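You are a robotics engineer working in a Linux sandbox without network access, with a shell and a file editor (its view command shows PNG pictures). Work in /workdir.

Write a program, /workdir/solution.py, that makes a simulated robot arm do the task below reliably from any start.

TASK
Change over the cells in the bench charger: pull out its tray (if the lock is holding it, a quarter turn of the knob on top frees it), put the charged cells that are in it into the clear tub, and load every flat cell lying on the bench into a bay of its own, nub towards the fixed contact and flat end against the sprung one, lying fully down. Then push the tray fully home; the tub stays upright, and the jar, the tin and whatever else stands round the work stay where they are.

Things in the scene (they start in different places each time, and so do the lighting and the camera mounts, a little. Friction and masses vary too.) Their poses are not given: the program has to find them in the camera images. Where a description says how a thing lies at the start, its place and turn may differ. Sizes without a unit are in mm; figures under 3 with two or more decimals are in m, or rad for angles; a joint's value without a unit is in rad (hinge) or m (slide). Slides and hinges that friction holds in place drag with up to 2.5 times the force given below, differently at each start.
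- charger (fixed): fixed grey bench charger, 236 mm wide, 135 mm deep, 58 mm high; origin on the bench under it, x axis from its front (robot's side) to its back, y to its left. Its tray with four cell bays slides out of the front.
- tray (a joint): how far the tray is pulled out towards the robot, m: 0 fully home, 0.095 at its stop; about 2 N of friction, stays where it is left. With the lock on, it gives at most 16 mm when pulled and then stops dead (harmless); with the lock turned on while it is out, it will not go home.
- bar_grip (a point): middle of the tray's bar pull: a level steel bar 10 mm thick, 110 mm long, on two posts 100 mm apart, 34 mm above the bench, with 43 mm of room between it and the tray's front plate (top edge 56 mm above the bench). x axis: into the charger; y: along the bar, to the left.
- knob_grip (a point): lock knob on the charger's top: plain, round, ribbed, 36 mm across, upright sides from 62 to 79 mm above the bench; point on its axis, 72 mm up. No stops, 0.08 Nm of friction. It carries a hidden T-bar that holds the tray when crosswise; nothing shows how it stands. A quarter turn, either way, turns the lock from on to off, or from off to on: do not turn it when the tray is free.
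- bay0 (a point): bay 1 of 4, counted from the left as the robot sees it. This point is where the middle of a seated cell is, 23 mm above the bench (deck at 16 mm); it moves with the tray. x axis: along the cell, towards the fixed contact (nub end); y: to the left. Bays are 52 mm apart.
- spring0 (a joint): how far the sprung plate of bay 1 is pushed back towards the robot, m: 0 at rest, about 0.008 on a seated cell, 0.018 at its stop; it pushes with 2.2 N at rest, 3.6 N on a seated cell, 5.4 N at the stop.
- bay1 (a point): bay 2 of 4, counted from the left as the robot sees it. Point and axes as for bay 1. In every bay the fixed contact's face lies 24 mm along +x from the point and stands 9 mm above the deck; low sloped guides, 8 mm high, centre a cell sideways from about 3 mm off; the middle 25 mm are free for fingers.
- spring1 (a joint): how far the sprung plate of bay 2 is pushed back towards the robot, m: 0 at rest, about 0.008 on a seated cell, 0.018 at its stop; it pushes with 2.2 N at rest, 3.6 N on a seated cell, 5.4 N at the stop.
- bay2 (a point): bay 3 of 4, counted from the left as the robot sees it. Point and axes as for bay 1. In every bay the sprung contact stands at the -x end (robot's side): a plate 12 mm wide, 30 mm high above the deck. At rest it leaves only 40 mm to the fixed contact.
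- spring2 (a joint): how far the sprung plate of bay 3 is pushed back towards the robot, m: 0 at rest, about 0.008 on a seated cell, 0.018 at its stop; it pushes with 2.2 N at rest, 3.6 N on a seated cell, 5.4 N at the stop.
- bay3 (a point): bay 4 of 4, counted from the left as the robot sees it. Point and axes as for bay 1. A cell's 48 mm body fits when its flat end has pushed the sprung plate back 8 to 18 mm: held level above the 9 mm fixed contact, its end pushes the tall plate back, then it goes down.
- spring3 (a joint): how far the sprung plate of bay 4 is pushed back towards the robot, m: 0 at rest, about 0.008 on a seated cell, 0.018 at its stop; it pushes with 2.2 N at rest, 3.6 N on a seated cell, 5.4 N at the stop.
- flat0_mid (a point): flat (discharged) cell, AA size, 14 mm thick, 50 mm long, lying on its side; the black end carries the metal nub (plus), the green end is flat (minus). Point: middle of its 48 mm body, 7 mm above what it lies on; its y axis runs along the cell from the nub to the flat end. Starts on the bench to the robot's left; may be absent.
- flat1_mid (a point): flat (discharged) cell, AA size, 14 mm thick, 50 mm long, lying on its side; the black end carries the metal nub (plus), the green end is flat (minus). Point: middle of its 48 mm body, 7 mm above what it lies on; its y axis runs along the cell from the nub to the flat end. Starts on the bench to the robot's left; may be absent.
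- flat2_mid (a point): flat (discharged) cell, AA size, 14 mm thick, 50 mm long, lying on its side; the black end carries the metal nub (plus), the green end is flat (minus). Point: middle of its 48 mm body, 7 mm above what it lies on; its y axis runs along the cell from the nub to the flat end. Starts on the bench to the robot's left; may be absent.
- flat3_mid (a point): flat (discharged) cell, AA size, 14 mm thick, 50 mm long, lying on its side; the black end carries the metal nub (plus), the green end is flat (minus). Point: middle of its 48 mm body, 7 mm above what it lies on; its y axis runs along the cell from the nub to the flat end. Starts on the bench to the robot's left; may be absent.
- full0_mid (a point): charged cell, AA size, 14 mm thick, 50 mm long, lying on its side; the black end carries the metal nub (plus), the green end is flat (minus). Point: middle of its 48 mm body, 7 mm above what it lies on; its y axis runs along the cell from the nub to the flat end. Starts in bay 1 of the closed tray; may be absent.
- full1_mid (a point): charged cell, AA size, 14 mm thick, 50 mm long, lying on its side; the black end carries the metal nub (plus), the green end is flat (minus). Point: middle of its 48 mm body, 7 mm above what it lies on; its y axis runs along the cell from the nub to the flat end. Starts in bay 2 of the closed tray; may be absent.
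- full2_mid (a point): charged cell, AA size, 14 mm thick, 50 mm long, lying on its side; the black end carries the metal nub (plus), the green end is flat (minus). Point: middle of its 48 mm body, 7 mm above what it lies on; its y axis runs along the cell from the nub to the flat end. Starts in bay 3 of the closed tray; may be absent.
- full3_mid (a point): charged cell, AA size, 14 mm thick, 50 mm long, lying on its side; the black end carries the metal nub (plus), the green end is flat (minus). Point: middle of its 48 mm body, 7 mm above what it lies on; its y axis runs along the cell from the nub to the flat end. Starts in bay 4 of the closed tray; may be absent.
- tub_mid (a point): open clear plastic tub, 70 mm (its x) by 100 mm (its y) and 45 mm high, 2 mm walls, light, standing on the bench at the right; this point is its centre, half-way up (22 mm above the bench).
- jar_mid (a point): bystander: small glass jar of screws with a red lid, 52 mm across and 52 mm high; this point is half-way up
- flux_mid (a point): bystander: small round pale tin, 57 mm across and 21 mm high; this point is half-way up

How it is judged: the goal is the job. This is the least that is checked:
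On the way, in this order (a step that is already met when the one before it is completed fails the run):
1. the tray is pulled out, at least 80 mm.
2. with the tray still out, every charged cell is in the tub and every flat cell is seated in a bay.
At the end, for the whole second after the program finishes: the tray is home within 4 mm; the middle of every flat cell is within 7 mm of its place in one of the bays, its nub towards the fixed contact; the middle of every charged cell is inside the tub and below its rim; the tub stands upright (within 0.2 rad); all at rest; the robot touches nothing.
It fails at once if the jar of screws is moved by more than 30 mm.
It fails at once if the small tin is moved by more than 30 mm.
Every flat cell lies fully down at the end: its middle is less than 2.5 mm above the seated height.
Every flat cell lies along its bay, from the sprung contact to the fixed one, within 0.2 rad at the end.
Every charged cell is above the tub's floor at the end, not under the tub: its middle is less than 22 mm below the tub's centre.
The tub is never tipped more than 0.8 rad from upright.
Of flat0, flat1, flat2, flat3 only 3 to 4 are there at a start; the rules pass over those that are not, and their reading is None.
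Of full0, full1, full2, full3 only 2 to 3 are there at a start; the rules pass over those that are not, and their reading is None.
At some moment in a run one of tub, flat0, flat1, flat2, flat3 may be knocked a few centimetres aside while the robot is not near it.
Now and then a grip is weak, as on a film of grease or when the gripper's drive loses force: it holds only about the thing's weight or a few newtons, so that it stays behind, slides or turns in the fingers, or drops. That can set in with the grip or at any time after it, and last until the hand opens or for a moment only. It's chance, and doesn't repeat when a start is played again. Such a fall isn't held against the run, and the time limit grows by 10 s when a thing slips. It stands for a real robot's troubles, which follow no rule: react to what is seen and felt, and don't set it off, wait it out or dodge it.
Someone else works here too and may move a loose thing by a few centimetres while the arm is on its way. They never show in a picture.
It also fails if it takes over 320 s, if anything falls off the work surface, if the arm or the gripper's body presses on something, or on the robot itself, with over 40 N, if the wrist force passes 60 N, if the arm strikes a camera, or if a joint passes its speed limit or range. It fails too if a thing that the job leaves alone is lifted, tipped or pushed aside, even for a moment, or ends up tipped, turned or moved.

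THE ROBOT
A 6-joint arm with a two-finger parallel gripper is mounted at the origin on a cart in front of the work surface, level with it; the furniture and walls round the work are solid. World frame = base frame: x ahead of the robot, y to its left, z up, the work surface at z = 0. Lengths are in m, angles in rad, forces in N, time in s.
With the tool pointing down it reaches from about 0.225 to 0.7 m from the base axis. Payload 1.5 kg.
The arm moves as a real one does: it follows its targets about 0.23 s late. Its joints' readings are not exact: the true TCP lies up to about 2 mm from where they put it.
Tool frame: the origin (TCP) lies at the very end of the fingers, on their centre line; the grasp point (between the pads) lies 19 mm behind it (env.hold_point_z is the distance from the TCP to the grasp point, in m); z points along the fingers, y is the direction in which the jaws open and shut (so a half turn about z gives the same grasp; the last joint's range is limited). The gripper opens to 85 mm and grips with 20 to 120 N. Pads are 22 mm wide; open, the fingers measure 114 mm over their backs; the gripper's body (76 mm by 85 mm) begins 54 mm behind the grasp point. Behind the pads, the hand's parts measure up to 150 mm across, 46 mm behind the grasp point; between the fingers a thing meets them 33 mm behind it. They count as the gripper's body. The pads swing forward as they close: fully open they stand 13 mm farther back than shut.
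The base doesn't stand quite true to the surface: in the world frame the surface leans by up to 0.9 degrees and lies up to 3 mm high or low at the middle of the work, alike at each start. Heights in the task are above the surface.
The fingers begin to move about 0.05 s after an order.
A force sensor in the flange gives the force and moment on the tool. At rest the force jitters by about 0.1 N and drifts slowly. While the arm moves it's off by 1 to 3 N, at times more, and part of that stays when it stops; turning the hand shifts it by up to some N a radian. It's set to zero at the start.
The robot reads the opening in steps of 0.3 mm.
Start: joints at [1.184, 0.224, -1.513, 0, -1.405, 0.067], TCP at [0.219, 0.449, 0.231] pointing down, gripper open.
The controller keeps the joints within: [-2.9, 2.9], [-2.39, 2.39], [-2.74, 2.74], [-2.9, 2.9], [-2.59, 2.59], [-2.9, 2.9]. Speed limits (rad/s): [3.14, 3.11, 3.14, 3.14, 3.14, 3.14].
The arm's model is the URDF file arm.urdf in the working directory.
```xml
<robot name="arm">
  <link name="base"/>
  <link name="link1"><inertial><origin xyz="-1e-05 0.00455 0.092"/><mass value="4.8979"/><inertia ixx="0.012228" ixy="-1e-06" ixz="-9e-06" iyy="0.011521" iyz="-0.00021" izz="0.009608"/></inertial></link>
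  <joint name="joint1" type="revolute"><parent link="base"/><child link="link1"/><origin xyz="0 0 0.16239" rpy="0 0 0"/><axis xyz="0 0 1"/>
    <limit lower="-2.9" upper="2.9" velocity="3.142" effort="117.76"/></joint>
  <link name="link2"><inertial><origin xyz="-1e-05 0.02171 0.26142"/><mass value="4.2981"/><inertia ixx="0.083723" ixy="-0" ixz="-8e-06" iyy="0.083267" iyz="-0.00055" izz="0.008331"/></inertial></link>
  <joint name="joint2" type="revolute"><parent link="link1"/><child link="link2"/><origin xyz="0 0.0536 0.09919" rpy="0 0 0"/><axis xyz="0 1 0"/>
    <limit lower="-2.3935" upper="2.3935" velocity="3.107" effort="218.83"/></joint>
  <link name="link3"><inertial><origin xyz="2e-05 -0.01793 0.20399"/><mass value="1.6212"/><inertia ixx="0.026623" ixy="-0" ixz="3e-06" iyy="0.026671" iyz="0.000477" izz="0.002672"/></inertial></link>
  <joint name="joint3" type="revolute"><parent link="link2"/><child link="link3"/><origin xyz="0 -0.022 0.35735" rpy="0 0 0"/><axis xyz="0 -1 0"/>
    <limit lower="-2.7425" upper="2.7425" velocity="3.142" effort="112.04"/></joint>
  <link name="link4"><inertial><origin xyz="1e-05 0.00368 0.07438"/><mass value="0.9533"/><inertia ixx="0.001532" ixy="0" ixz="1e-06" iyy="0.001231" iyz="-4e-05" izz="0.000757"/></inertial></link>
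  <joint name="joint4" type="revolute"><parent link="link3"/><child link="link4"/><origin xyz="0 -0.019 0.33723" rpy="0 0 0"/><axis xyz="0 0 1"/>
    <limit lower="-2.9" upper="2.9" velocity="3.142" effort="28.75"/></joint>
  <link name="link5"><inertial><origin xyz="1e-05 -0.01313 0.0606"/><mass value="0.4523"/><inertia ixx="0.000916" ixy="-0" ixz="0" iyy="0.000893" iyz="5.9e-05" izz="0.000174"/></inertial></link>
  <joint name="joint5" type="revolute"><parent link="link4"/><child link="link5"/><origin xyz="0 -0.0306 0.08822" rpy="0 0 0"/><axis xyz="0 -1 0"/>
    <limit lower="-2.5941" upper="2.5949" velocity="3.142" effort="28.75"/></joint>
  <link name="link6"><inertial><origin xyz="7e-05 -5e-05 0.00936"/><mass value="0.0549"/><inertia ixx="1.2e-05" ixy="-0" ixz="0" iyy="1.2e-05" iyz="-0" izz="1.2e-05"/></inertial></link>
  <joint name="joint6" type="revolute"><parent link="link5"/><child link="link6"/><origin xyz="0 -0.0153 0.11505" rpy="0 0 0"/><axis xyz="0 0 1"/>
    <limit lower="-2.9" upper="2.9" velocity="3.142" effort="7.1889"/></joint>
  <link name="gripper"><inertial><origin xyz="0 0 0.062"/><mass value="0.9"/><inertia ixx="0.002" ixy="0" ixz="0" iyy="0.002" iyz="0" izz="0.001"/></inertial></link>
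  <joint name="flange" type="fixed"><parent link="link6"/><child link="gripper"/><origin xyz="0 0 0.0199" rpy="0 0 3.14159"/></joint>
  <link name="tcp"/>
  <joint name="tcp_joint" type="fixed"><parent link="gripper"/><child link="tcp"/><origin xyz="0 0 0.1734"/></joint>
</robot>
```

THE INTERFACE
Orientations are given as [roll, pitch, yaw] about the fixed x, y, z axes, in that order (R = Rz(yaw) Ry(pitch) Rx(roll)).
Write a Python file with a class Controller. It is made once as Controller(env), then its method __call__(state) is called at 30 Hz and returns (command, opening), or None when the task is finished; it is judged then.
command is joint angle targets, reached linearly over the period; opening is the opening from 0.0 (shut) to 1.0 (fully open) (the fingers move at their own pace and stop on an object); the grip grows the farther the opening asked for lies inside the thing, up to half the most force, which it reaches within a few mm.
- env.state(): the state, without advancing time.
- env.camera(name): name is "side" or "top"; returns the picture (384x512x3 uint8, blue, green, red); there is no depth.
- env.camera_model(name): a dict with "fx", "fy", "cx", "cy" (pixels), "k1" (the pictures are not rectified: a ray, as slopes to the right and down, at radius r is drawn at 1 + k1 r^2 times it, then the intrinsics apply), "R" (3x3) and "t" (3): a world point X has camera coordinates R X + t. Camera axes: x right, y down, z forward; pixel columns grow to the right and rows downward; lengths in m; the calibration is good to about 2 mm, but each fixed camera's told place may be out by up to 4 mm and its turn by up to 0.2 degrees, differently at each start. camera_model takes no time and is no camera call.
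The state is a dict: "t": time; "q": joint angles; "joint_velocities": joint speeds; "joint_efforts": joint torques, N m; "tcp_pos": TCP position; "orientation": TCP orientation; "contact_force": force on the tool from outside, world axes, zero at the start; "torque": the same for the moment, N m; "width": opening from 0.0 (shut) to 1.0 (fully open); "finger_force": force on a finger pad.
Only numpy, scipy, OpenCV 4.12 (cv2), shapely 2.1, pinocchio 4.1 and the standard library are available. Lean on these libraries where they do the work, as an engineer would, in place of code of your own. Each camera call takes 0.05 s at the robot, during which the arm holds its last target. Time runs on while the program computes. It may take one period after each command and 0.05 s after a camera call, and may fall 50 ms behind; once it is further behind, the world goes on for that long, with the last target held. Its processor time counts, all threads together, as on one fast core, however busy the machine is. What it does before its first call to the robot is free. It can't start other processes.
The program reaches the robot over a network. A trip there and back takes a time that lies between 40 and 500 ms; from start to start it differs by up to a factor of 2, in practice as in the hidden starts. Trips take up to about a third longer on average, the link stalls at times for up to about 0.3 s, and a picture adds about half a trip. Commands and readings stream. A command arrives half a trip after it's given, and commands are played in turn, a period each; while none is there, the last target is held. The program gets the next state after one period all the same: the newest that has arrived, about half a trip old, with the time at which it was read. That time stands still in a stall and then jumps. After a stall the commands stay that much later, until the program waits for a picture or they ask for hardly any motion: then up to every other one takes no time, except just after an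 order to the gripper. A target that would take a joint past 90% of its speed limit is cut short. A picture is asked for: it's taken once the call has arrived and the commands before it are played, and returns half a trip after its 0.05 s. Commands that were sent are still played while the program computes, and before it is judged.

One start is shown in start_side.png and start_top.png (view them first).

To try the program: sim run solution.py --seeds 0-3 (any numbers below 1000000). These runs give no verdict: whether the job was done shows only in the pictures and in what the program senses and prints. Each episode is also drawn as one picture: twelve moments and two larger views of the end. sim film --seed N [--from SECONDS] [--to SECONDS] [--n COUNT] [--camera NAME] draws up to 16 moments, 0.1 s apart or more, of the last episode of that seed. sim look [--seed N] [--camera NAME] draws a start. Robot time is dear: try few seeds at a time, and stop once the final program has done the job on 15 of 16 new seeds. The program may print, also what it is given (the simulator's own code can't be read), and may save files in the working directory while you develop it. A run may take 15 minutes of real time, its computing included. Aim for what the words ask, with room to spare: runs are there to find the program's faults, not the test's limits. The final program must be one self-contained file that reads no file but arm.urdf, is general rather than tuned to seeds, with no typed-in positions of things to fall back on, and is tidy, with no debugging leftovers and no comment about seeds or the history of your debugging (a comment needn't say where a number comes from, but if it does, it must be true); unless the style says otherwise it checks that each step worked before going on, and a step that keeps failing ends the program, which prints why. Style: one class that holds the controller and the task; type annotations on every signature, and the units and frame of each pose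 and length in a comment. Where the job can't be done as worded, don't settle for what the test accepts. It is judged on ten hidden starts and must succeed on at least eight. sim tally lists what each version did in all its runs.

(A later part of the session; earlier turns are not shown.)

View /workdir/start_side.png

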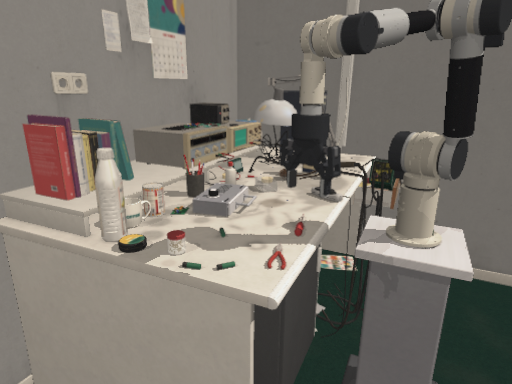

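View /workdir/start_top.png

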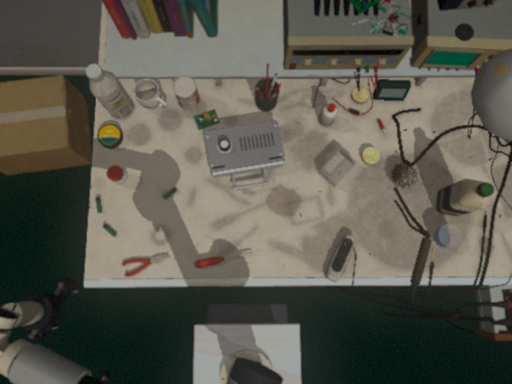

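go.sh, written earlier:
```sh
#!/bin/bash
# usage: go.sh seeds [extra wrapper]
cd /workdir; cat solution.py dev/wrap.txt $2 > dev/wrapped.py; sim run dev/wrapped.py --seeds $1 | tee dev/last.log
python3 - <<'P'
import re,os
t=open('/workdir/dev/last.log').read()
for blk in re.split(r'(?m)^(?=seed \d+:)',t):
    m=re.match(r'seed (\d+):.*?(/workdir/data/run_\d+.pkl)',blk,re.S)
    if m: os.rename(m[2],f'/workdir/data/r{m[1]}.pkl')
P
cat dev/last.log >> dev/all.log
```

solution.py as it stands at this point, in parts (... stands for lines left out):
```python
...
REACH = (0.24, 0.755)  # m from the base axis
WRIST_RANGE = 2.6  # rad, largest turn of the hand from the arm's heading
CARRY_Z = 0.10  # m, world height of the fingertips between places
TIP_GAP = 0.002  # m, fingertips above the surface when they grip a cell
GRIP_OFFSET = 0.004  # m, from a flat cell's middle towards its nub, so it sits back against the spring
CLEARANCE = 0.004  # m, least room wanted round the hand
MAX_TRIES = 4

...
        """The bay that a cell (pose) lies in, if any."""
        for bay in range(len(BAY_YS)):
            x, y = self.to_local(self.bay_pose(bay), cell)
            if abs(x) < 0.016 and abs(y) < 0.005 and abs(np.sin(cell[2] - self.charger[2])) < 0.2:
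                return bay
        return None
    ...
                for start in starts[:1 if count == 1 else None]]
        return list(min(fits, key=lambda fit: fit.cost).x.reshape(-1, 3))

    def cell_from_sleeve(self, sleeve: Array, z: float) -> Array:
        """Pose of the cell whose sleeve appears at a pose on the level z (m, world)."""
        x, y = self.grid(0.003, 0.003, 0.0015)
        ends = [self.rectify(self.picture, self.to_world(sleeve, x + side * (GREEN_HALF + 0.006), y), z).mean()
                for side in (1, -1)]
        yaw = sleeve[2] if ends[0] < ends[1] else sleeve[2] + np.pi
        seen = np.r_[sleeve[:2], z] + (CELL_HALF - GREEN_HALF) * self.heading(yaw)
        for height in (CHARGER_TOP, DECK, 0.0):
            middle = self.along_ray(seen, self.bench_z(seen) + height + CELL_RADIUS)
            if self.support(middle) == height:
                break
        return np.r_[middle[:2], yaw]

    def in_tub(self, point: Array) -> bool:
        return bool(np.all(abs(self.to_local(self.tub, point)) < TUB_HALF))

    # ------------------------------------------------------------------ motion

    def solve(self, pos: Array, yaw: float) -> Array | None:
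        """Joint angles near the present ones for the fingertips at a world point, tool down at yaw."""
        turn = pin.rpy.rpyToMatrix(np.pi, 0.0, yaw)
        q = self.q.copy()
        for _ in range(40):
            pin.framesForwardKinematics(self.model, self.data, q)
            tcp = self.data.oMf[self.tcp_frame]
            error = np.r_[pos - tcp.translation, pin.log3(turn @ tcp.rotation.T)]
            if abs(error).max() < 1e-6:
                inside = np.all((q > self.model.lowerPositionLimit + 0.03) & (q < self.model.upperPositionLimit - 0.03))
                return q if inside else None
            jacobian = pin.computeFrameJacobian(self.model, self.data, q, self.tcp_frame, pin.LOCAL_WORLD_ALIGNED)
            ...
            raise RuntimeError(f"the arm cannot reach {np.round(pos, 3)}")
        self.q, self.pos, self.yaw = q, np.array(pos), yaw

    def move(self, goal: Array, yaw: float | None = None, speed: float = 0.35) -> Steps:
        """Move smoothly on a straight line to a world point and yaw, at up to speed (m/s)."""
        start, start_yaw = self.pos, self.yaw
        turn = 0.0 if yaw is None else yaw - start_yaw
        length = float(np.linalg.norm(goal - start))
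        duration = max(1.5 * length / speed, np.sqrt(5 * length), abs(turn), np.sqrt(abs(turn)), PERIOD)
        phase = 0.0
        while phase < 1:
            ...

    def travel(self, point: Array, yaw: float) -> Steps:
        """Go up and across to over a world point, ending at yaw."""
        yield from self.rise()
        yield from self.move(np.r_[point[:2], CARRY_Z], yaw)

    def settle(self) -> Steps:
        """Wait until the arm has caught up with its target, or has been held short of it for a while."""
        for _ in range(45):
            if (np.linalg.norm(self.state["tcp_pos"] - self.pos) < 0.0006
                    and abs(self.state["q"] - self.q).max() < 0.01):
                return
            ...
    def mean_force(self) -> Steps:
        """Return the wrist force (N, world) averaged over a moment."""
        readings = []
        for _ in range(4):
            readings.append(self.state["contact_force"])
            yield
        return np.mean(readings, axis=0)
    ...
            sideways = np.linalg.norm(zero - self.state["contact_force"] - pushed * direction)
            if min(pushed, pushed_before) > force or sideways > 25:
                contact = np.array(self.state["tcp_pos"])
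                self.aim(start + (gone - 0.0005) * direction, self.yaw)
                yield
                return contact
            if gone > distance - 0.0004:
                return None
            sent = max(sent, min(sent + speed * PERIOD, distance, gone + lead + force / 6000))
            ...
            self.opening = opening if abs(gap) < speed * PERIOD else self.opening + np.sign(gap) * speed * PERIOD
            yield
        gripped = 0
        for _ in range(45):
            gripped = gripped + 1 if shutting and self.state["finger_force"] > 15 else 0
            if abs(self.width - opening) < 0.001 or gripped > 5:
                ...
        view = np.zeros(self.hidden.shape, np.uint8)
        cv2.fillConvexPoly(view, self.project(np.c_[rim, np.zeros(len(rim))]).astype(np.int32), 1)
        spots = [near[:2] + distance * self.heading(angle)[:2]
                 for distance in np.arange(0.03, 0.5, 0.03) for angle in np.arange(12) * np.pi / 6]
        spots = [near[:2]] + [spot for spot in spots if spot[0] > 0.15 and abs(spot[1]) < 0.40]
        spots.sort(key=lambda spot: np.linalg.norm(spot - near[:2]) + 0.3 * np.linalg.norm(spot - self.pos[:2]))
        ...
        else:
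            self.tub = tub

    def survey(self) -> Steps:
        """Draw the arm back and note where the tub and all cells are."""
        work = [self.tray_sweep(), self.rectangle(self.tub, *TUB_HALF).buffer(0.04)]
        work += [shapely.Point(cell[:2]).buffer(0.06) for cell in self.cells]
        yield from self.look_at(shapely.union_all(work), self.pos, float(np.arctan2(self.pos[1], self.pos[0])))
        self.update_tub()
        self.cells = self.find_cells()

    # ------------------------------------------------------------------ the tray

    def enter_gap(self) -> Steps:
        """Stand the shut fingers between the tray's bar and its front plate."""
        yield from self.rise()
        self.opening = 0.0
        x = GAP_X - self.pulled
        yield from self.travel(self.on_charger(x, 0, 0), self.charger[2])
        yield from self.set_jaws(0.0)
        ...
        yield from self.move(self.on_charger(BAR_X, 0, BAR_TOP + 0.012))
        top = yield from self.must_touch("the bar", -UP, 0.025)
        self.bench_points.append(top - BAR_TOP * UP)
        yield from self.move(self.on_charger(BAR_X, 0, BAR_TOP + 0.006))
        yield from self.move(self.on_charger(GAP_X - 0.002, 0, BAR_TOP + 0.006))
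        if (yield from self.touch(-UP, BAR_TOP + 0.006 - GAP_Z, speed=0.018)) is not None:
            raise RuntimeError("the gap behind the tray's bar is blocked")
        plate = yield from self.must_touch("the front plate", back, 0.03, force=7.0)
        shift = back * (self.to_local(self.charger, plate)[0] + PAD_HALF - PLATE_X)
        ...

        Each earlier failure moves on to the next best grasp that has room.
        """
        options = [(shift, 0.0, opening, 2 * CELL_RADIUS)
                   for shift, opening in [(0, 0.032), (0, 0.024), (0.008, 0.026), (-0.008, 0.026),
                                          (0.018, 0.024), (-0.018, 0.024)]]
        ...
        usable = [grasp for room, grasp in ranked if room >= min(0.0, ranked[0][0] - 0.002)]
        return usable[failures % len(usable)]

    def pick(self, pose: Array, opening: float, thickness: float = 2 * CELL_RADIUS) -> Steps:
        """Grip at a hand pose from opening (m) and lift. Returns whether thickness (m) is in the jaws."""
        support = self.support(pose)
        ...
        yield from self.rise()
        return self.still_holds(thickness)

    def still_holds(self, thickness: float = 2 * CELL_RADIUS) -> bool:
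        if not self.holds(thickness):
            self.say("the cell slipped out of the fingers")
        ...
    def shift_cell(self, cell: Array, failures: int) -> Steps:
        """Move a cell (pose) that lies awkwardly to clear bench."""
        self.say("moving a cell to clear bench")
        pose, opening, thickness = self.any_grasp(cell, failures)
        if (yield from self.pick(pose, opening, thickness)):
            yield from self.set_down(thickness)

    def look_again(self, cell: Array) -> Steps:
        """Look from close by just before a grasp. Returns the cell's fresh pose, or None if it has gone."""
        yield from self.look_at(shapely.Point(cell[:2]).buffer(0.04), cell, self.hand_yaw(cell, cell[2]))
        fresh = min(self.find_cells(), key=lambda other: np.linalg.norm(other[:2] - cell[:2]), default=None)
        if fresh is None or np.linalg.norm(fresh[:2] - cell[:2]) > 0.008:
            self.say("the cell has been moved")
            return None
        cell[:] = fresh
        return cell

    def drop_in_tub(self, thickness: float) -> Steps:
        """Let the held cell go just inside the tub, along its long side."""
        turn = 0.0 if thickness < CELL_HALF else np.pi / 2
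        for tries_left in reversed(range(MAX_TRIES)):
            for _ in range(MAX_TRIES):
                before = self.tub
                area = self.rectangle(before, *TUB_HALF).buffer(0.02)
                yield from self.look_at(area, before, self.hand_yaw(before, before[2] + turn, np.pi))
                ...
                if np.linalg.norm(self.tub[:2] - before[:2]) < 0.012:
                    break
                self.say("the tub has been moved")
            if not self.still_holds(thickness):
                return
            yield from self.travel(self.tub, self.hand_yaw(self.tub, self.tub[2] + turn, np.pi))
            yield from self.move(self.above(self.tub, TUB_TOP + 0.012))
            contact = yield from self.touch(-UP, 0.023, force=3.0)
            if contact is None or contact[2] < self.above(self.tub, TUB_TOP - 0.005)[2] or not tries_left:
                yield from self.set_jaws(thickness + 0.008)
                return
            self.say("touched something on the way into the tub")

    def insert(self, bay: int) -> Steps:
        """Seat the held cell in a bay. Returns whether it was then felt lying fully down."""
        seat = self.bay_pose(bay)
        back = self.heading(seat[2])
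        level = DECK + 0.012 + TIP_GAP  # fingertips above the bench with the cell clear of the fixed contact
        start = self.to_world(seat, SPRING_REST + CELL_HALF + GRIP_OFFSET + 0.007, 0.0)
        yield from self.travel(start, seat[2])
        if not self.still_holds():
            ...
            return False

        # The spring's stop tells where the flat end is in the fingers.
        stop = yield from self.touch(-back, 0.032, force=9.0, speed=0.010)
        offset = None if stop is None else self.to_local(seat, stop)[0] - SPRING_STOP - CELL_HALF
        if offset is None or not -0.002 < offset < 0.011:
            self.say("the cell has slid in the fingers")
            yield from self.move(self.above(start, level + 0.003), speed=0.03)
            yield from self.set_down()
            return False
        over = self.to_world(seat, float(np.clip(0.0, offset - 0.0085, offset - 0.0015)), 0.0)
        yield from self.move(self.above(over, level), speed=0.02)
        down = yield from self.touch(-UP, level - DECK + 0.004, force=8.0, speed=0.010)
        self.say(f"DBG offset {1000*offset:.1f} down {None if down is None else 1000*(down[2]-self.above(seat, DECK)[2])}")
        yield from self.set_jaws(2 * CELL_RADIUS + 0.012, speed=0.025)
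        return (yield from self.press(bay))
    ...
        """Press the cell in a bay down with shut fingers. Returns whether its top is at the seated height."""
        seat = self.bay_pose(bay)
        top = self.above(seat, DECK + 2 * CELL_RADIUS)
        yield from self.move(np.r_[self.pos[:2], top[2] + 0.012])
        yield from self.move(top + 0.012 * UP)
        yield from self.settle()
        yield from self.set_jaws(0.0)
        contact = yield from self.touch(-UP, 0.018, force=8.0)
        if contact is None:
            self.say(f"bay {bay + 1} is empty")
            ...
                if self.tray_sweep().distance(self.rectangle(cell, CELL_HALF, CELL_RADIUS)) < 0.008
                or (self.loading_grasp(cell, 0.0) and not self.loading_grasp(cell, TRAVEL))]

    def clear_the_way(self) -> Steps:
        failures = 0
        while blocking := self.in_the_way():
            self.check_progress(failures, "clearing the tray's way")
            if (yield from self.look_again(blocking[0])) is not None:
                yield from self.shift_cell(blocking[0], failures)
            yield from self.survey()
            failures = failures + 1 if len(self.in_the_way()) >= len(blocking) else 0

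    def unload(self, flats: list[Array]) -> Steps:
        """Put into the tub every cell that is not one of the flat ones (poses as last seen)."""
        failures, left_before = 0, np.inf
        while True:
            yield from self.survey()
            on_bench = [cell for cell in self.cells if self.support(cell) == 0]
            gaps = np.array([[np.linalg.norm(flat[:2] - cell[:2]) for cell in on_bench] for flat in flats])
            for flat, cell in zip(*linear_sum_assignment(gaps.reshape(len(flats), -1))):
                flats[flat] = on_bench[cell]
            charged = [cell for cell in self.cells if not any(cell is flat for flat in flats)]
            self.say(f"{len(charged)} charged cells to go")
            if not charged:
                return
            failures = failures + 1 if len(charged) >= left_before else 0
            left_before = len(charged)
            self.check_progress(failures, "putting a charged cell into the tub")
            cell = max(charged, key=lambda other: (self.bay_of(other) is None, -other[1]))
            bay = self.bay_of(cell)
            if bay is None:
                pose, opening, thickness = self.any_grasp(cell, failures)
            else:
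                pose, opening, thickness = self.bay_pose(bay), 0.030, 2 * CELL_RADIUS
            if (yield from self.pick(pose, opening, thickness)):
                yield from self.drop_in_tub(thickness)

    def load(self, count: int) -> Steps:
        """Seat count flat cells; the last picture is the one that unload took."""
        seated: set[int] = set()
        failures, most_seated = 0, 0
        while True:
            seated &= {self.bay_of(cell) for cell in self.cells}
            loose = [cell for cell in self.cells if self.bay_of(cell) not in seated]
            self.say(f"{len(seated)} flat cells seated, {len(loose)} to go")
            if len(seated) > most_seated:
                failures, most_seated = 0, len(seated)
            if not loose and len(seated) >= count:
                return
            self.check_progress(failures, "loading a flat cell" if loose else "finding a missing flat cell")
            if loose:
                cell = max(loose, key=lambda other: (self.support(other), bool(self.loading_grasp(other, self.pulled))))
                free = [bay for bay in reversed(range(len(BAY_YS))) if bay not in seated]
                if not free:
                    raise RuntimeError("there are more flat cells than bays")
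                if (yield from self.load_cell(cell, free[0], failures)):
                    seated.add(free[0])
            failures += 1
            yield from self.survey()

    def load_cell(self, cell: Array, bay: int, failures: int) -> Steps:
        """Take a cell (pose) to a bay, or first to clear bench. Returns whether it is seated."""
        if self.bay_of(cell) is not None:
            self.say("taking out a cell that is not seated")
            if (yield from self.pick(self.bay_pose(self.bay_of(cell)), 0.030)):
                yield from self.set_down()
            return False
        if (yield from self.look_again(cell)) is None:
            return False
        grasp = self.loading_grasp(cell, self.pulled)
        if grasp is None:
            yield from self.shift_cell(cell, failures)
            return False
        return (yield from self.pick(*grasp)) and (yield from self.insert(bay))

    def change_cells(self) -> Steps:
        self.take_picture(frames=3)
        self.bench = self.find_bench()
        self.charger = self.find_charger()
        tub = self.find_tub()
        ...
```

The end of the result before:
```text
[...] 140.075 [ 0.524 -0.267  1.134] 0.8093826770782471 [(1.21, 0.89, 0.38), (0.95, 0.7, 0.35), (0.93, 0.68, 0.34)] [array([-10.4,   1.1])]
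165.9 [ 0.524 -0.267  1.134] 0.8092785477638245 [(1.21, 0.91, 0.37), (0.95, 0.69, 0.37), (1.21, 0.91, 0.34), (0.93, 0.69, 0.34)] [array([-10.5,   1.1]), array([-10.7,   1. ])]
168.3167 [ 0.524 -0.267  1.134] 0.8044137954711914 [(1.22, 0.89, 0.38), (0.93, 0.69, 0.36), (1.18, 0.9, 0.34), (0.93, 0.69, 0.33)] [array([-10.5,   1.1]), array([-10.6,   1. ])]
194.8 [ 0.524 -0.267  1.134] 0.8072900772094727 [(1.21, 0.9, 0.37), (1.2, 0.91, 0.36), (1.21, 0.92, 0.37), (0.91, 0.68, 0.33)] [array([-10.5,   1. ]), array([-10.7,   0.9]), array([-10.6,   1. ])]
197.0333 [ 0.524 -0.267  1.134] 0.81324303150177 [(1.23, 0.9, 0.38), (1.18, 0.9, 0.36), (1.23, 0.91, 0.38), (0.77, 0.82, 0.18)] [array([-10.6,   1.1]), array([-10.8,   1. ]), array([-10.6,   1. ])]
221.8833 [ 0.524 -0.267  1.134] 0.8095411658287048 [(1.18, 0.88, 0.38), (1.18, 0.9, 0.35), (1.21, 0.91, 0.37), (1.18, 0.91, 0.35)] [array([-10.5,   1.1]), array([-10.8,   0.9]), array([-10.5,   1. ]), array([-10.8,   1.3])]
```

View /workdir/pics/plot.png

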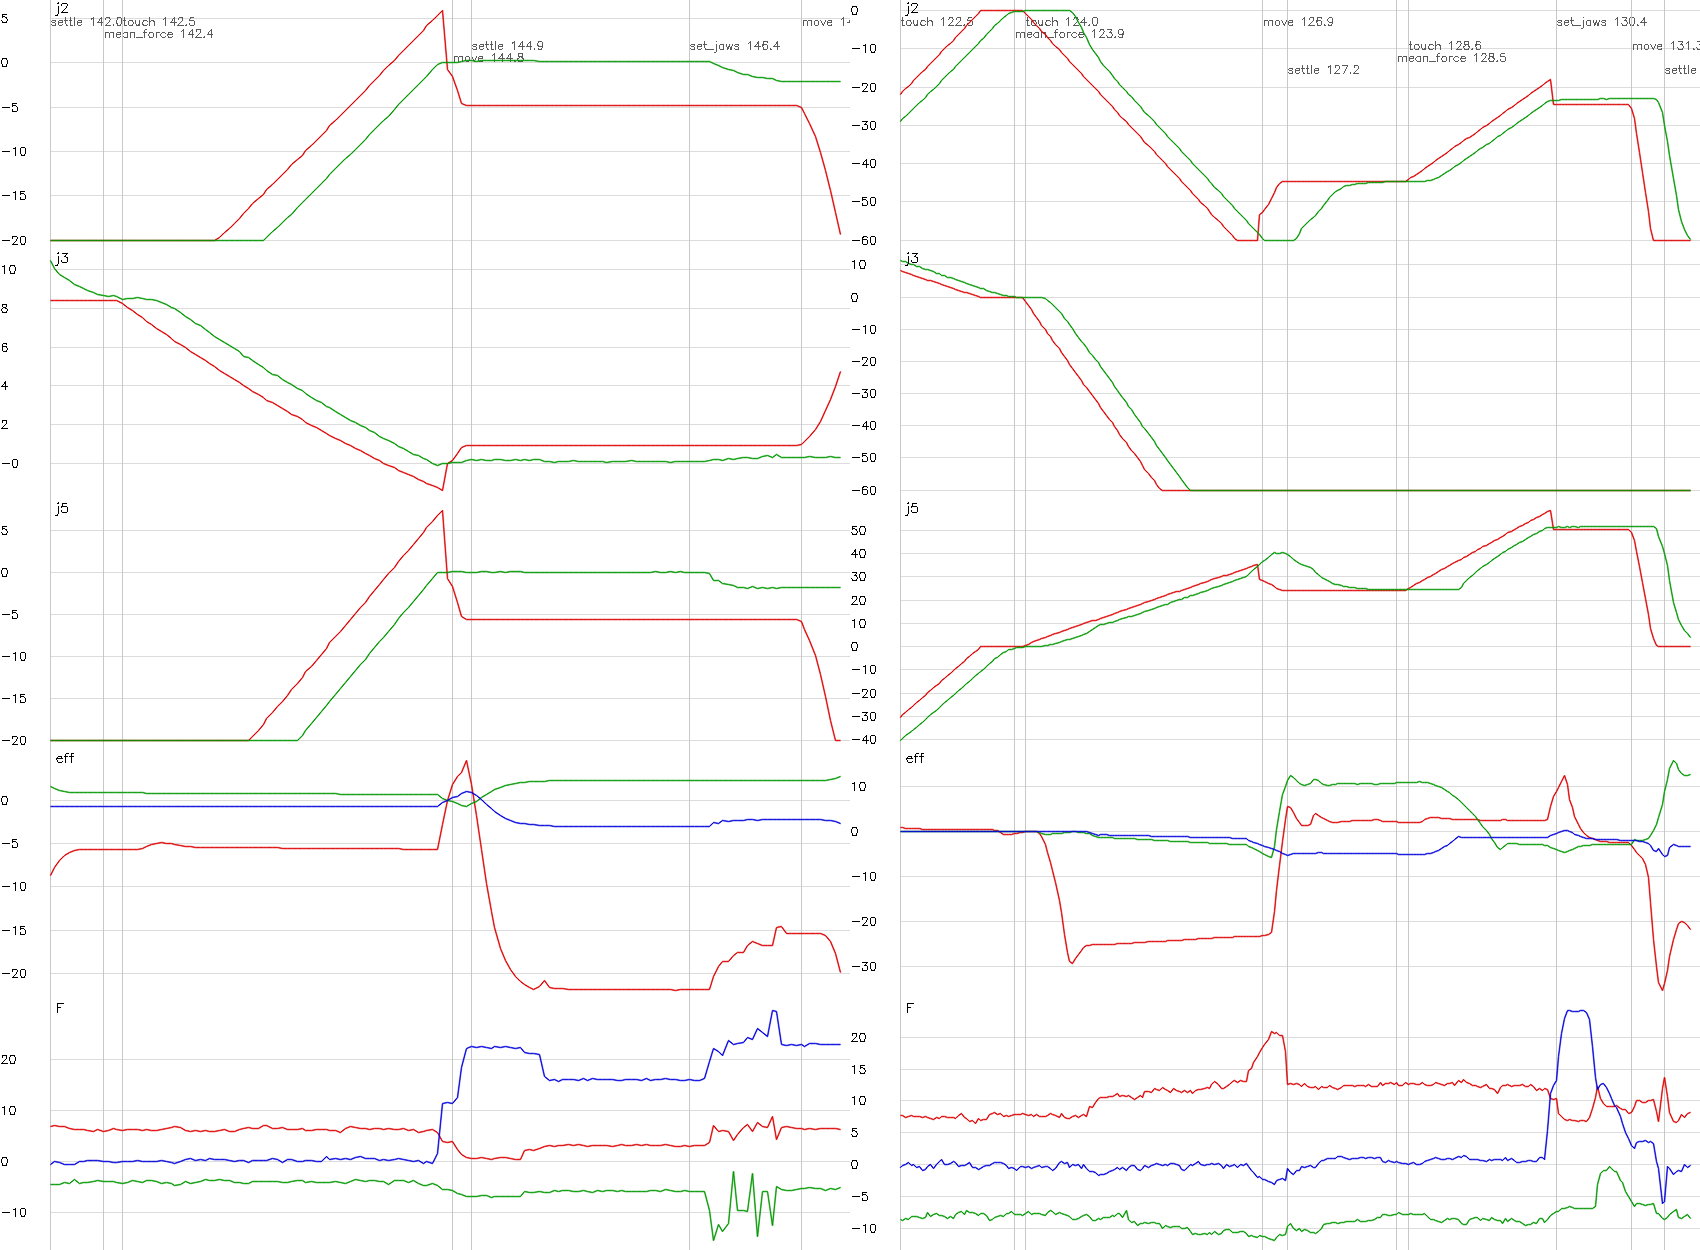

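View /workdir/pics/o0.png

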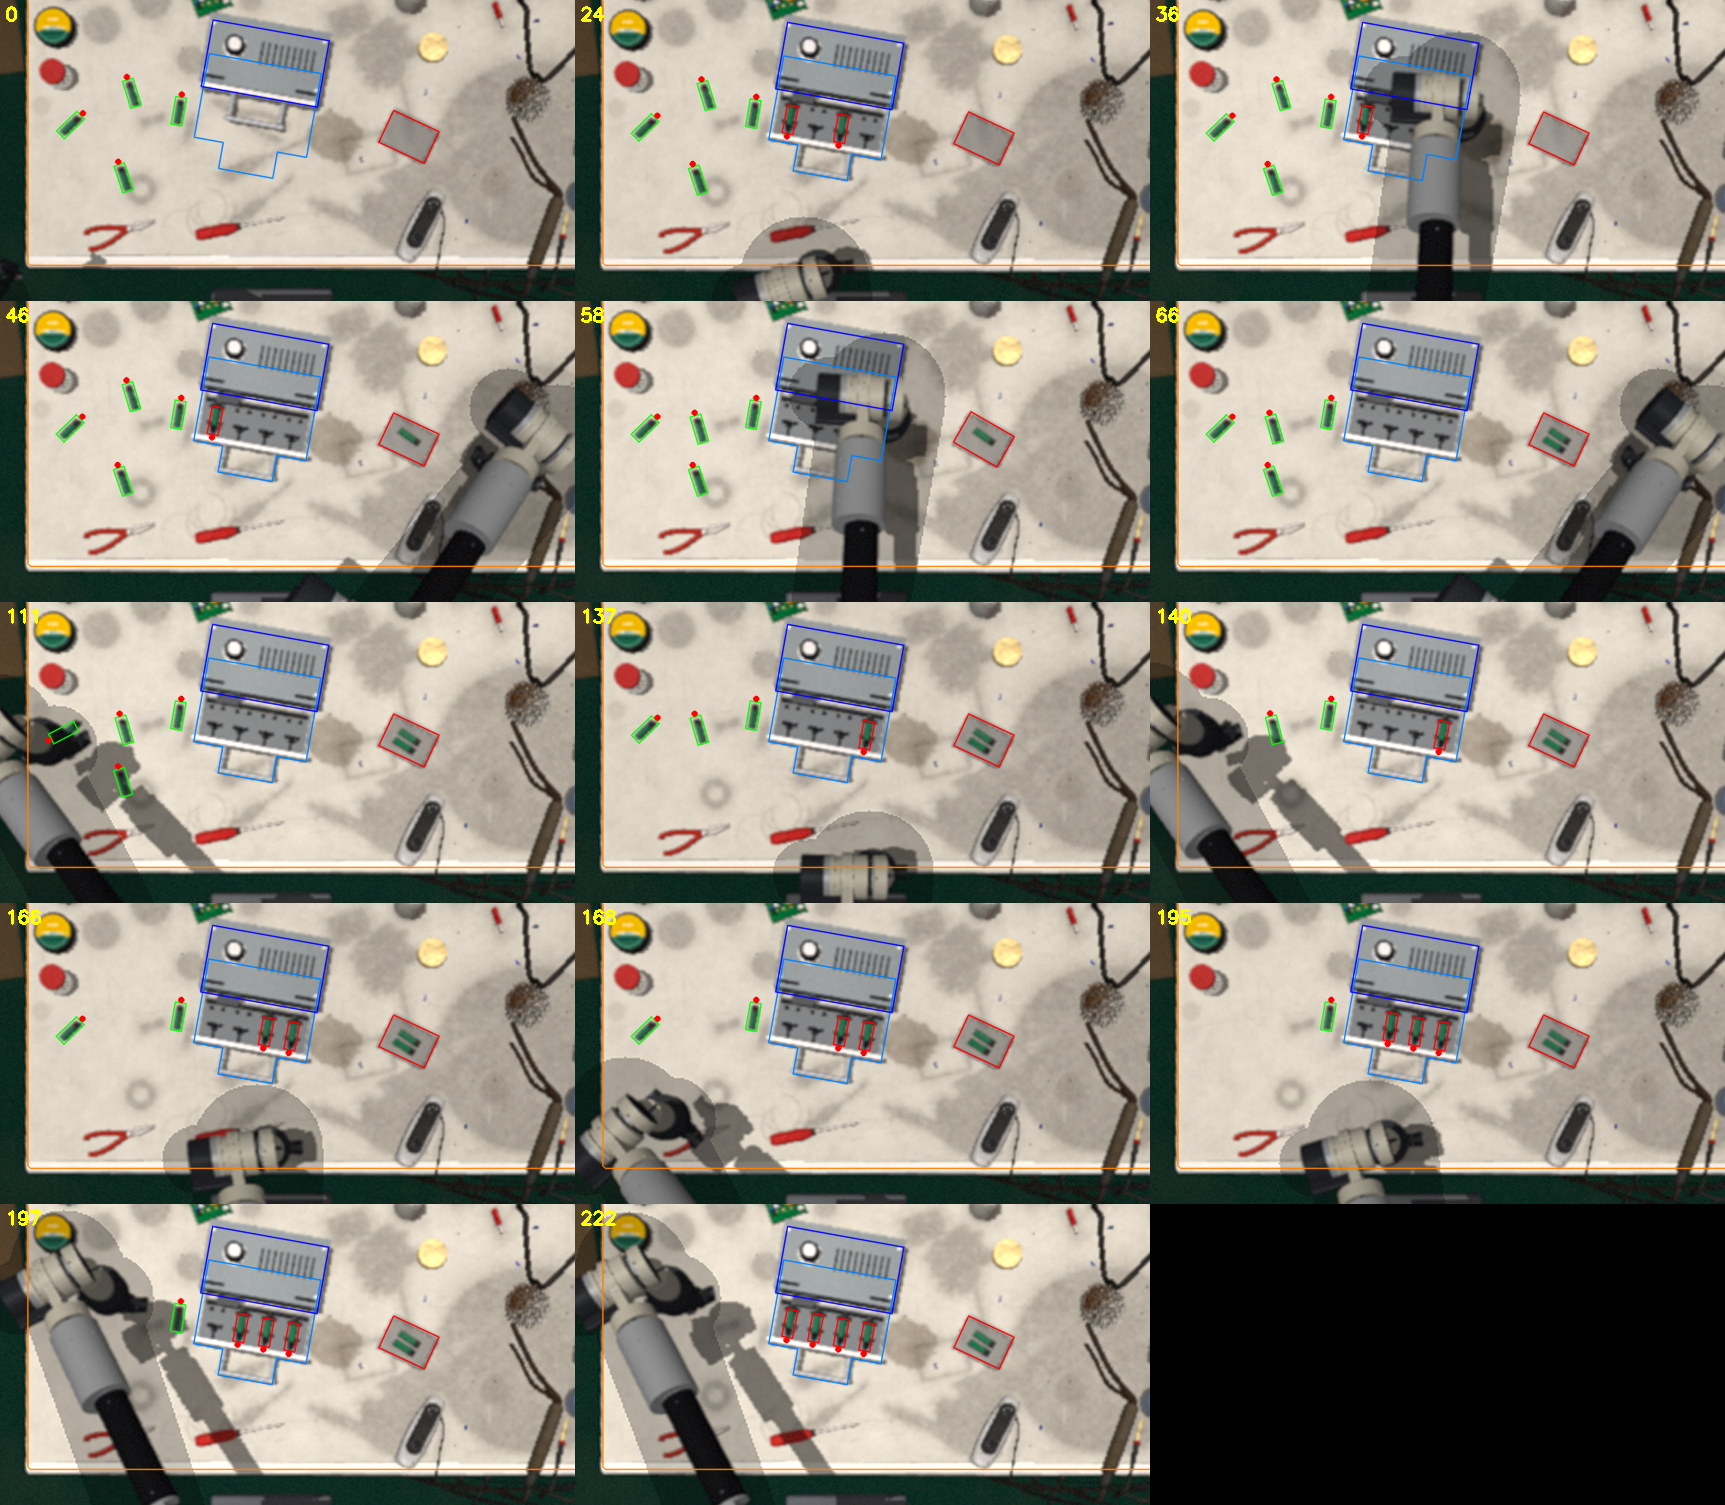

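```bash
cd /workdir; python3 - <<'E'
s=open('solution.py').read()
def rep(a,b,n=1):
    global s
    assert s.count(a)>=1,a
    s=s.replace(a,b)
def between(a,b,new):
    global s
    i=s.index(a); j=s.index(b,i); s=s[:i]+new+s[j:]
rep("TIP_GAP = 0.002 ","TIP_GAP = 0.0025 ")
rep("GRIP_OFFSET = 0.004 ","GRIP_OFFSET = 0.003 ")
rep("CLEARANCE =","STICTION = 0.007  # m, the joints' friction swallows a reversal shorter than this\nCLEARANCE =")
rep("if abs(x) < 0.016 and abs(y)","if abs(x) < 0.012 and abs(y)")
between("    def cell_from_sleeve","    def in_tub",'''    def cell_from_sleeve(self, sleeve: Array, z: float) -> Array:
        """Pose of the cell whose sleeve appears at a pose on the level z (m, world)."""
        x, y = self.grid(0.003, 0.003, 0.0015)
        ends = [self.rectify(self.picture, self.to_world(sleeve, x + side * (GREEN_HALF + 0.006), y), z).mean()
                for side in (1, -1)]
        for height in (CHARGER_TOP, DECK, 0.0):
            middle = self.along_ray(np.r_[sleeve[:2], z], self.bench_z(sleeve) + height + CELL_RADIUS)
            if self.support(middle) == height:
                break
        sleeve = np.r_[middle[:2], sleeve[2]]
        bay = self.bay_of(sleeve)
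        if bay is None:
            nub_ahead = ends[0] < ends[1]
        else:  # both ends look black in a bay, but the sleeve lies off-centre, away from the nub
            nub_ahead = self.to_local(sleeve, self.bay_pose(bay))[0] > 0
        sleeve[2] += 0.0 if nub_ahead else np.pi
        return np.r_[self.to_world(sleeve, CELL_HALF - GREEN_HALF, 0.0), sleeve[2]]

    def is_hidden(self, cell: Array) -> bool:
        """Whether the arm may cover part of a cell (pose) in the last picture."""
        return bool(self.rectify(self.hidden, self.to_world(cell, *self.grid(CELL_HALF, 0.008, 0.008)), 0.0).any())

    def update_cells(self) -> None:
        """Take the cells from the last picture, and keep those that the arm hides in it."""
        self.cells = ([cell for cell in self.find_cells() if not self.is_hidden(cell)]
                      + [cell for cell in self.cells if self.is_hidden(cell)])

''')
rep("speed: float = 0.35) -> Steps","speed: float = 0.4) -> Steps")
rep("np.sqrt(5 * length)","np.sqrt(4 * length)")
rep('''        yield from self.rise()
        yield from self.move(np.r_[point[:2], CARRY_Z], yaw)
''','''        yield from self.rise()
        laden = self.state["finger_force"] > 15
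        yield from self.move(np.r_[point[:2], CARRY_Z], yaw, speed=0.28 if laden else 0.45)
''')
rep("for _ in range(45):\n            if (np.linalg.norm(self.state[\"tcp_pos\"] - self.pos) < 0.0006","for _ in range(36):\n            if (np.linalg.norm(self.state[\"tcp_pos\"] - self.pos) < 0.0008")
rep("for _ in range(4):\n            readings","for _ in range(3):\n            readings")
rep("if gone > distance - 0.0004:","if gone > distance - 0.0007:")
rep("self.aim(start + (gone - 0.0005) * direction, self.yaw)","self.aim(start + (gone - 0.002) * direction, self.yaw)")
rep("for distance in np.arange(0.03, 0.5, 0.03)","for distance in np.arange(0.03, 0.65, 0.03)")
between("    def survey(self)","    # ------------------------------------------------------------------ the tray",'''    def survey(self) -> Steps:
        """Draw the arm back from the bench and note where the tub and all cells are."""
        yield from self.look_at(self.bench.buffer(-0.04) & shapely.Point(0, 0).buffer(REACH[1]), self.pos)
        self.update_tub()
        self.cells = self.find_cells()

''')
rep("BAR_TOP + 0.006))\n        yield from self.move(self.on_charger(GAP_X - 0.002, 0, BAR_TOP + 0.006))\n        if (yield from self.touch(-UP, BAR_TOP + 0.006 - GAP_Z","BAR_TOP + 0.010))\n        yield from self.move(self.on_charger(GAP_X - 0.002, 0, BAR_TOP + 0.010))\n        if (yield from self.touch(-UP, BAR_TOP + 0.010 - GAP_Z")
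between("    def pick(self","    def still_holds",'''    def pick(self, cell: Array, pose: Array, opening: float, thickness: float = 2 * CELL_RADIUS) -> Steps:
        """Grip a cell (pose) at a hand pose from opening (m) and lift it.

        Returns whether the jaws then hold its thickness (m).
        """
        support = self.support(cell)
        self.cells = [other for other in self.cells if other is not cell]
        yield from self.rise()
        self.opening = opening
        yield from self.travel(pose, pose[2])
        yield from self.set_jaws(opening)
        surface = self.above(pose, support)
        yield from self.move(surface + 0.020 * UP)
        height_known = any(np.linalg.norm(point[:2] - pose[:2]) < 0.15 for point in self.bench_points)
        contact = yield from self.touch(-UP, 0.020 - TIP_GAP if height_known else 0.032)
        if contact is not None:
            swing = (opening / 2 - 0.0056)**2 / 0.115 - 0.0003  # m, the pads' advance as they shut
            felt = contact + swing * UP
            if felt[2] - surface[2] > 0.010:
                self.say(f"the fingers landed on something {1000 * (felt[2] - surface[2]):.0f} mm high")
                return False
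            if not height_known:
                self.bench_points.append(felt - support * UP)
            yield from self.move(felt + (TIP_GAP + STICTION) * UP)
            yield from self.move(felt + TIP_GAP * UP)
            yield from self.settle()
        yield from self.set_jaws(thickness - 0.008, speed=0.05)
        if not self.holds(thickness):
            self.say(f"the jaws stopped at {1000 * self.width:.1f} mm, not on a cell")
            yield from self.set_jaws(opening)
            return False
        self.say(f"DBG grip {1000*self.width:.1f} {self.state['finger_force']:.0f}")
        yield from self.move(self.pos + 0.025 * UP, speed=0.07)
        yield from self.rise()
        return self.still_holds(thickness)

''')
between("        pose, opening, thickness = self.any_grasp(cell, failures)\n        if (yield from self.pick(pose, opening, thickness)):\n            yield from self.set_down","    def drop_in_tub",'''        pose, opening, thickness = self.any_grasp(cell, failures)
        if (yield from self.pick(cell, pose, opening, thickness)):
            yield from self.set_down(thickness)

    def look_again(self, cell: Array) -> Steps:
        """Look from close by just before a grasp. Returns the cell's fresh pose, or None if it has gone."""
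        for _ in range(MAX_TRIES):
            yield from self.look_at(shapely.Point(cell[:2]).buffer(0.045), cell, self.hand_yaw(cell, cell[2]))
            self.update_cells()
            gaps = [np.linalg.norm(other[:2] - cell[:2]) for other in self.cells]
            if min(gaps, default=np.inf) > 0.06:
                break
            cell = self.cells[int(np.argmin(gaps))]
            if min(gaps) < 0.012:
                return cell
            self.say("the cell has been moved")
        self.say("the cell is no longer where it was")
        return None

''')
rep('''"""Let the held cell go just inside the tub, along its long side."""''','''"""Let the held cell go just inside the tub, along its long side. Returns whether that went to plan."""''')
rep('''            if not self.still_holds(thickness):
                return
''','''            if not self.still_holds(thickness):
                return False
''')
rep('''            contact = yield from self.touch(-UP, 0.023, force=3.0)
            if contact is None or contact[2] < self.above(self.tub, TUB_TOP - 0.005)[2] or not tries_left:
                yield from self.set_jaws(thickness + 0.008)
                return
''','''            contact = yield from self.touch(-UP, 0.023, force=3.0, speed=0.015)
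            if contact is None or contact[2] < self.above(self.tub, TUB_TOP - 0.005)[2] or not tries_left:
                held = self.still_holds(thickness)
                yield from self.set_jaws(thickness + 0.008)
                return held and contact is None
''')
rep("level = DECK + 0.012 + TIP_GAP ","level = DECK + 0.014 + TIP_GAP ")
rep("GRIP_OFFSET + 0.007, 0.0)","GRIP_OFFSET + 0.008, 0.0)")
rep("0.032, force=9.0, speed=0.010)","0.033, force=9.0, speed=0.013)")
rep("yield from self.move(self.above(start, level + 0.003), speed=0.03)","yield from self.move(self.above(start, level), speed=0.04)")
between("        over = self.to_world(seat","        down = yield",'''        x = float(np.clip(0.0, offset - 0.0085, offset - 0.0015))  # fingers between the guides if the cell fits so
        if x - self.to_local(seat, stop)[0] < 0.7 * STICTION:
            yield from self.move(self.above(self.to_world(seat, x + STICTION, 0.0), level), speed=0.03)
        yield from self.move(self.above(self.to_world(seat, x, 0.0), level), speed=0.03)
''')
rep("""{None if down is None else 1000*(down[2]-self.above(seat, DECK)[2])}")""","""{None if down is None else np.round(1000*np.r_[self.to_local(seat,down),down[2]-self.above(seat, DECK)[2]],1)}")""")
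rep('''        yield from self.move(np.r_[self.pos[:2], top[2] + 0.012])
        yield from self.move(top + 0.012 * UP)
        yield from self.settle()
        yield from self.set_jaws(0.0)
        contact = yield from self.touch(-UP, 0.018, force=8.0)''','''        yield from self.move(top + 0.010 * UP)
        yield from self.settle()
        yield from self.set_jaws(0.0)
        contact = yield from self.touch(-UP, 0.016, force=6.0, speed=0.010)''')
rep("< 0.0015)\n","< 0.002)\n")
between("    def clear_the_way","    def change_cells",'''    def clear_the_way(self) -> Steps:
        failures = 0
        while blocking := self.in_the_way():
            self.check_progress(failures, "clearing the tray's way")
            cell = yield from self.look_again(min(blocking, key=lambda other: other[1]))
            if cell is not None:
                yield from self.shift_cell(cell, failures)
            yield from self.survey()
            failures = failures + 1 if len(self.in_the_way()) >= len(blocking) else 0

    def unload(self, flats: list[Array]) -> Steps:
        """Put into the tub every cell that is not one of the flat ones (poses as last seen)."""
        failures, left_before = 0, np.inf
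        while True:
            yield from self.survey()
            on_bench = [cell for cell in self.cells if self.support(cell) == 0]
            gaps = np.array([[np.linalg.norm(flat[:2] - cell[:2]) for cell in on_bench] for flat in flats])
            for flat, cell in zip(*linear_sum_assignment(gaps.reshape(len(flats), -1))):
                flats[flat] = on_bench[cell]
            charged = [cell for cell in self.cells if not any(cell is flat for flat in flats)]
            self.say(f"{len(charged)} charged cells to go")
            if not charged:
                return
            failures = failures + 1 if len(charged) >= left_before else 0
            left_before = len(charged)
            self.check_progress(failures, "putting a charged cell into the tub")
            for cell in sorted(charged, key=lambda other: (self.bay_of(other) is not None, other[1])):
                pose, opening, thickness = self.any_grasp(cell, failures)
                if not ((yield from self.pick(cell, pose, opening, thickness))
                        and (yield from self.drop_in_tub(thickness))):
                    break

    def seated_in(self, cell: Array) -> int | None:
        """The bay in which a cell (pose) is seen lying right, nub to the fixed contact, if any."""
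        bay = self.bay_of(cell)
        if bay is None or np.cos(cell[2] - self.charger[2]) < 0:
            return None
        return bay if abs(self.to_local(self.bay_pose(bay), cell)[0]) < 0.005 else None

    def load(self, count: int) -> Steps:
        """Seat count flat cells, starting from a fresh survey. A cell counts once it is both felt and seen."""
        pressed: set[int] = set()
        failures = 0
        while True:
            pressed &= {self.seated_in(cell) for cell in self.cells}
            self.say(f"{len(pressed)} of {count} flat cells seated")
            if len(pressed) == len(self.cells) >= count:
                return
            self.check_progress(failures, "loading a flat cell" if len(self.cells) >= count else "finding a cell")
            failures += 1
            while loose := [cell for cell in self.cells if self.seated_in(cell) not in pressed]:
                free = [bay for bay in range(len(BAY_YS)) if bay not in pressed]
                if not free:
                    raise RuntimeError("there are more flat cells than bays")
                cell = max(loose, key=lambda other: (self.support(other), bool(self.loading_grasp(other, self.pulled))))
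                if not (yield from self.load_cell(cell, free[-1], failures - 1)):
                    break
                pressed.add(free[-1])
                self.cells.append(self.bay_pose(free[-1]))
                failures = 1
            yield from self.survey()

    def load_cell(self, cell: Array, bay: int, failures: int) -> Steps:
        """Take a cell (pose) to a bay, or first to clear bench. Returns whether it is seated."""
        if self.support(cell) == 0:
            cell = yield from self.look_again(cell)
            if cell is None:
                return False
        grasp = self.loading_grasp(cell, self.pulled)
        if grasp is None or failures > 2:
            yield from self.shift_cell(cell, failures)
            return False
        return (yield from self.pick(cell, *grasp)) and (yield from self.insert(bay))

''')
rep('''        options = [(shift, 0.0''','''        bay = self.bay_of(cell)
        if bay is not None and failures < 3:
            return self.bay_pose(bay), 0.030, 2 * CELL_RADIUS
        options = [(shift, 0.0''')
open('solution.py','w').write(s)
s=open('dev/wrap.txt').read()
s=s.replace("s.log=[];","s.w0=_tm.time(); s.wc=0; s.log=[];").replace("        super().take_picture(frames)\n","        w=_tm.time(); super().take_picture(frames); s.wc+=_tm.time()-w\n").replace("print(n)","print(n,'wall %.0f cam %.0f'%(_tm.time()-s.w0,s.wc))")
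open('dev/wrap.txt','w').write(s)
E
time dev/go.sh 1-3
```

```text
seed 1: ran (180.68 s, 0.49 s of it while the program computed)
  peaks (forces smoothed over 0.04 s; joint_speed as a share of its limit): {'wrist_N': 51.78, 'joint_speed': 0.56}; upsets: ['flat2 knocked at 42.7 s']
  printed:
      14.7 s  charger felt [ 0.7 -4.9 -1.7] mm from where it was seen
      14.7 s  3 flat cells on the bench
      16.9 s  tray stops 7.5 mm out
      37.8 s  tray stops 95.3 mm out
      40.0 s  3 charged cells to go
      45.1 s  DBG grip 12.5 61
      59.8 s  DBG grip 12.5 60
      74.7 s  DBG grip 12.5 60
      75.8 s  the cell slipped out of the fingers
      77.4 s  1 charged cells to go
      82.4 s  DBG grip 12.5 61
      93.3 s  0 charged cells to go
      93.3 s  0 of 3 flat cells seated
     102.8 s  DBG grip 12.5 59
     113.7 s  DBG offset 3.9 down [ 0.2 -0.1  2.7]
     117.5 s  the cell in bay 4 stands +0.5 mm from the seated height
     125.5 s  DBG grip 12.5 59
     136.6 s  DBG offset 3.8 down [ 0.2 -0.   3.2]
     140.3 s  the cell in bay 3 stands +0.5 mm from the seated height
     149.4 s  DBG grip 12.5 59
     160.4 s  DBG offset 2.8 down [ 0.1 -0.   2.8]
     164.4 s  the cell in bay 2 stands +0.5 mm from the seated height
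     167.1 s  3 of 3 flat cells seated
     178.0 s  tray stops -0.1 mm out
     178.0 s  done
    /workdir/data/run_1799218799443.pkl wall 526 cam 32
seed 2: ran (156.51 s, 0.56 s of it while the program computed)
  peaks (forces smoothed over 0.04 s; joint_speed as a share of its limit): {'wrist_N': 37.84, 'joint_speed': 0.55}; upsets: ['flat2 knocked at 56.8 s', 'flat0 was moved 19 mm at 117.7 s']
  printed:
      14.8 s  charger felt [-5.2  0.3 -1.9] mm from where it was seen
      14.8 s  3 flat cells on the bench
      17.1 s  tray stops 9.3 mm out
      37.6 s  tray stops 95.1 mm out
      40.0 s  2 charged cells to go
      45.4 s  DBG grip 12.5 60
      58.0 s  DBG grip 12.5 60
      68.0 s  0 charged cells to go
      68.0 s  0 of 3 flat cells seated
      78.0 s  DBG grip 12.5 59
      89.6 s  DBG offset 4.0 down [0.1 0.1 2.9]
      93.3 s  the cell in bay 4 stands +0.8 mm from the seated height
     100.8 s  DBG grip 12.5 60
     112.2 s  DBG offset 5.2 down [-0.   0.1  2.8]
     116.2 s  the cell in bay 3 stands +0.7 mm from the seated height
     118.7 s  the cell has been moved
     126.5 s  DBG grip 12.5 59
     136.9 s  DBG offset -1.8 down [-2.5  0.5  6.5]
     140.8 s  the cell in bay 2 stands +0.5 mm from the seated height
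     143.5 s  3 of 3 flat cells seated
     153.7 s  tray stops -0.0 mm out
     153.7 s  done
    /workdir/data/run_1799218733142.pkl wall 460 cam 31
seed 3: ran (111.49 s, 0.68 s of it while the program computed)
  peaks (forces smoothed over 0.04 s; joint_speed as a share of its limit): {'wrist_N': 22.12, 'joint_speed': 0.53}; upsets: ['flat0 was moved 25 mm at 2.0 s', 'flat2 knocked at 35.6 s']
  printed:
      15.2 s  charger felt [-2.2  3.3 -2. ] mm from where it was seen
      15.2 s  3 flat cells on the bench
      21.7 s  tray stops 95.3 mm out
      24.1 s  2 charged cells to go
      29.5 s  DBG grip 12.5 60
      45.4 s  DBG grip 12.5 60
      56.7 s  0 charged cells to go
      56.7 s  0 of 3 flat cells seated
      66.7 s  DBG grip 12.5 59
      77.3 s  DBG offset 4.0 down [ 0.1 -0.2  3.2]
      81.0 s  the cell in bay 4 stands +0.5 mm from the seated height
      90.7 s  DBG grip 12.5 59
     102.0 s  DBG offset 2.0 down [0.1 0.  2.3]
     105.8 s  the cell in bay 3 stands +0.6 mm from the seated height
     108.6 s  2 of 3 flat cells seated
     108.9 s  2 of 3 flat cells seated
     109.2 s  2 of 3 flat cells seated
     109.5 s  2 of 3 flat cells seated
     109.8 s  2 of 3 flat cells seated
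     109.8 s  stopped: finding a cell keeps failing
    /workdir/data/run_1799218596619.pkl wall 323 cam 35
seed 1 drawn, picture: /workdir/pics/film_21_1.png
seed 2 drawn, picture: /workdir/pics/film_21_2.png
seed 3 drawn, picture: /workdir/pics/film_21_3.png
3 run

real	9m15.515s
user	0m0.214s
sys	0m0.057s
```

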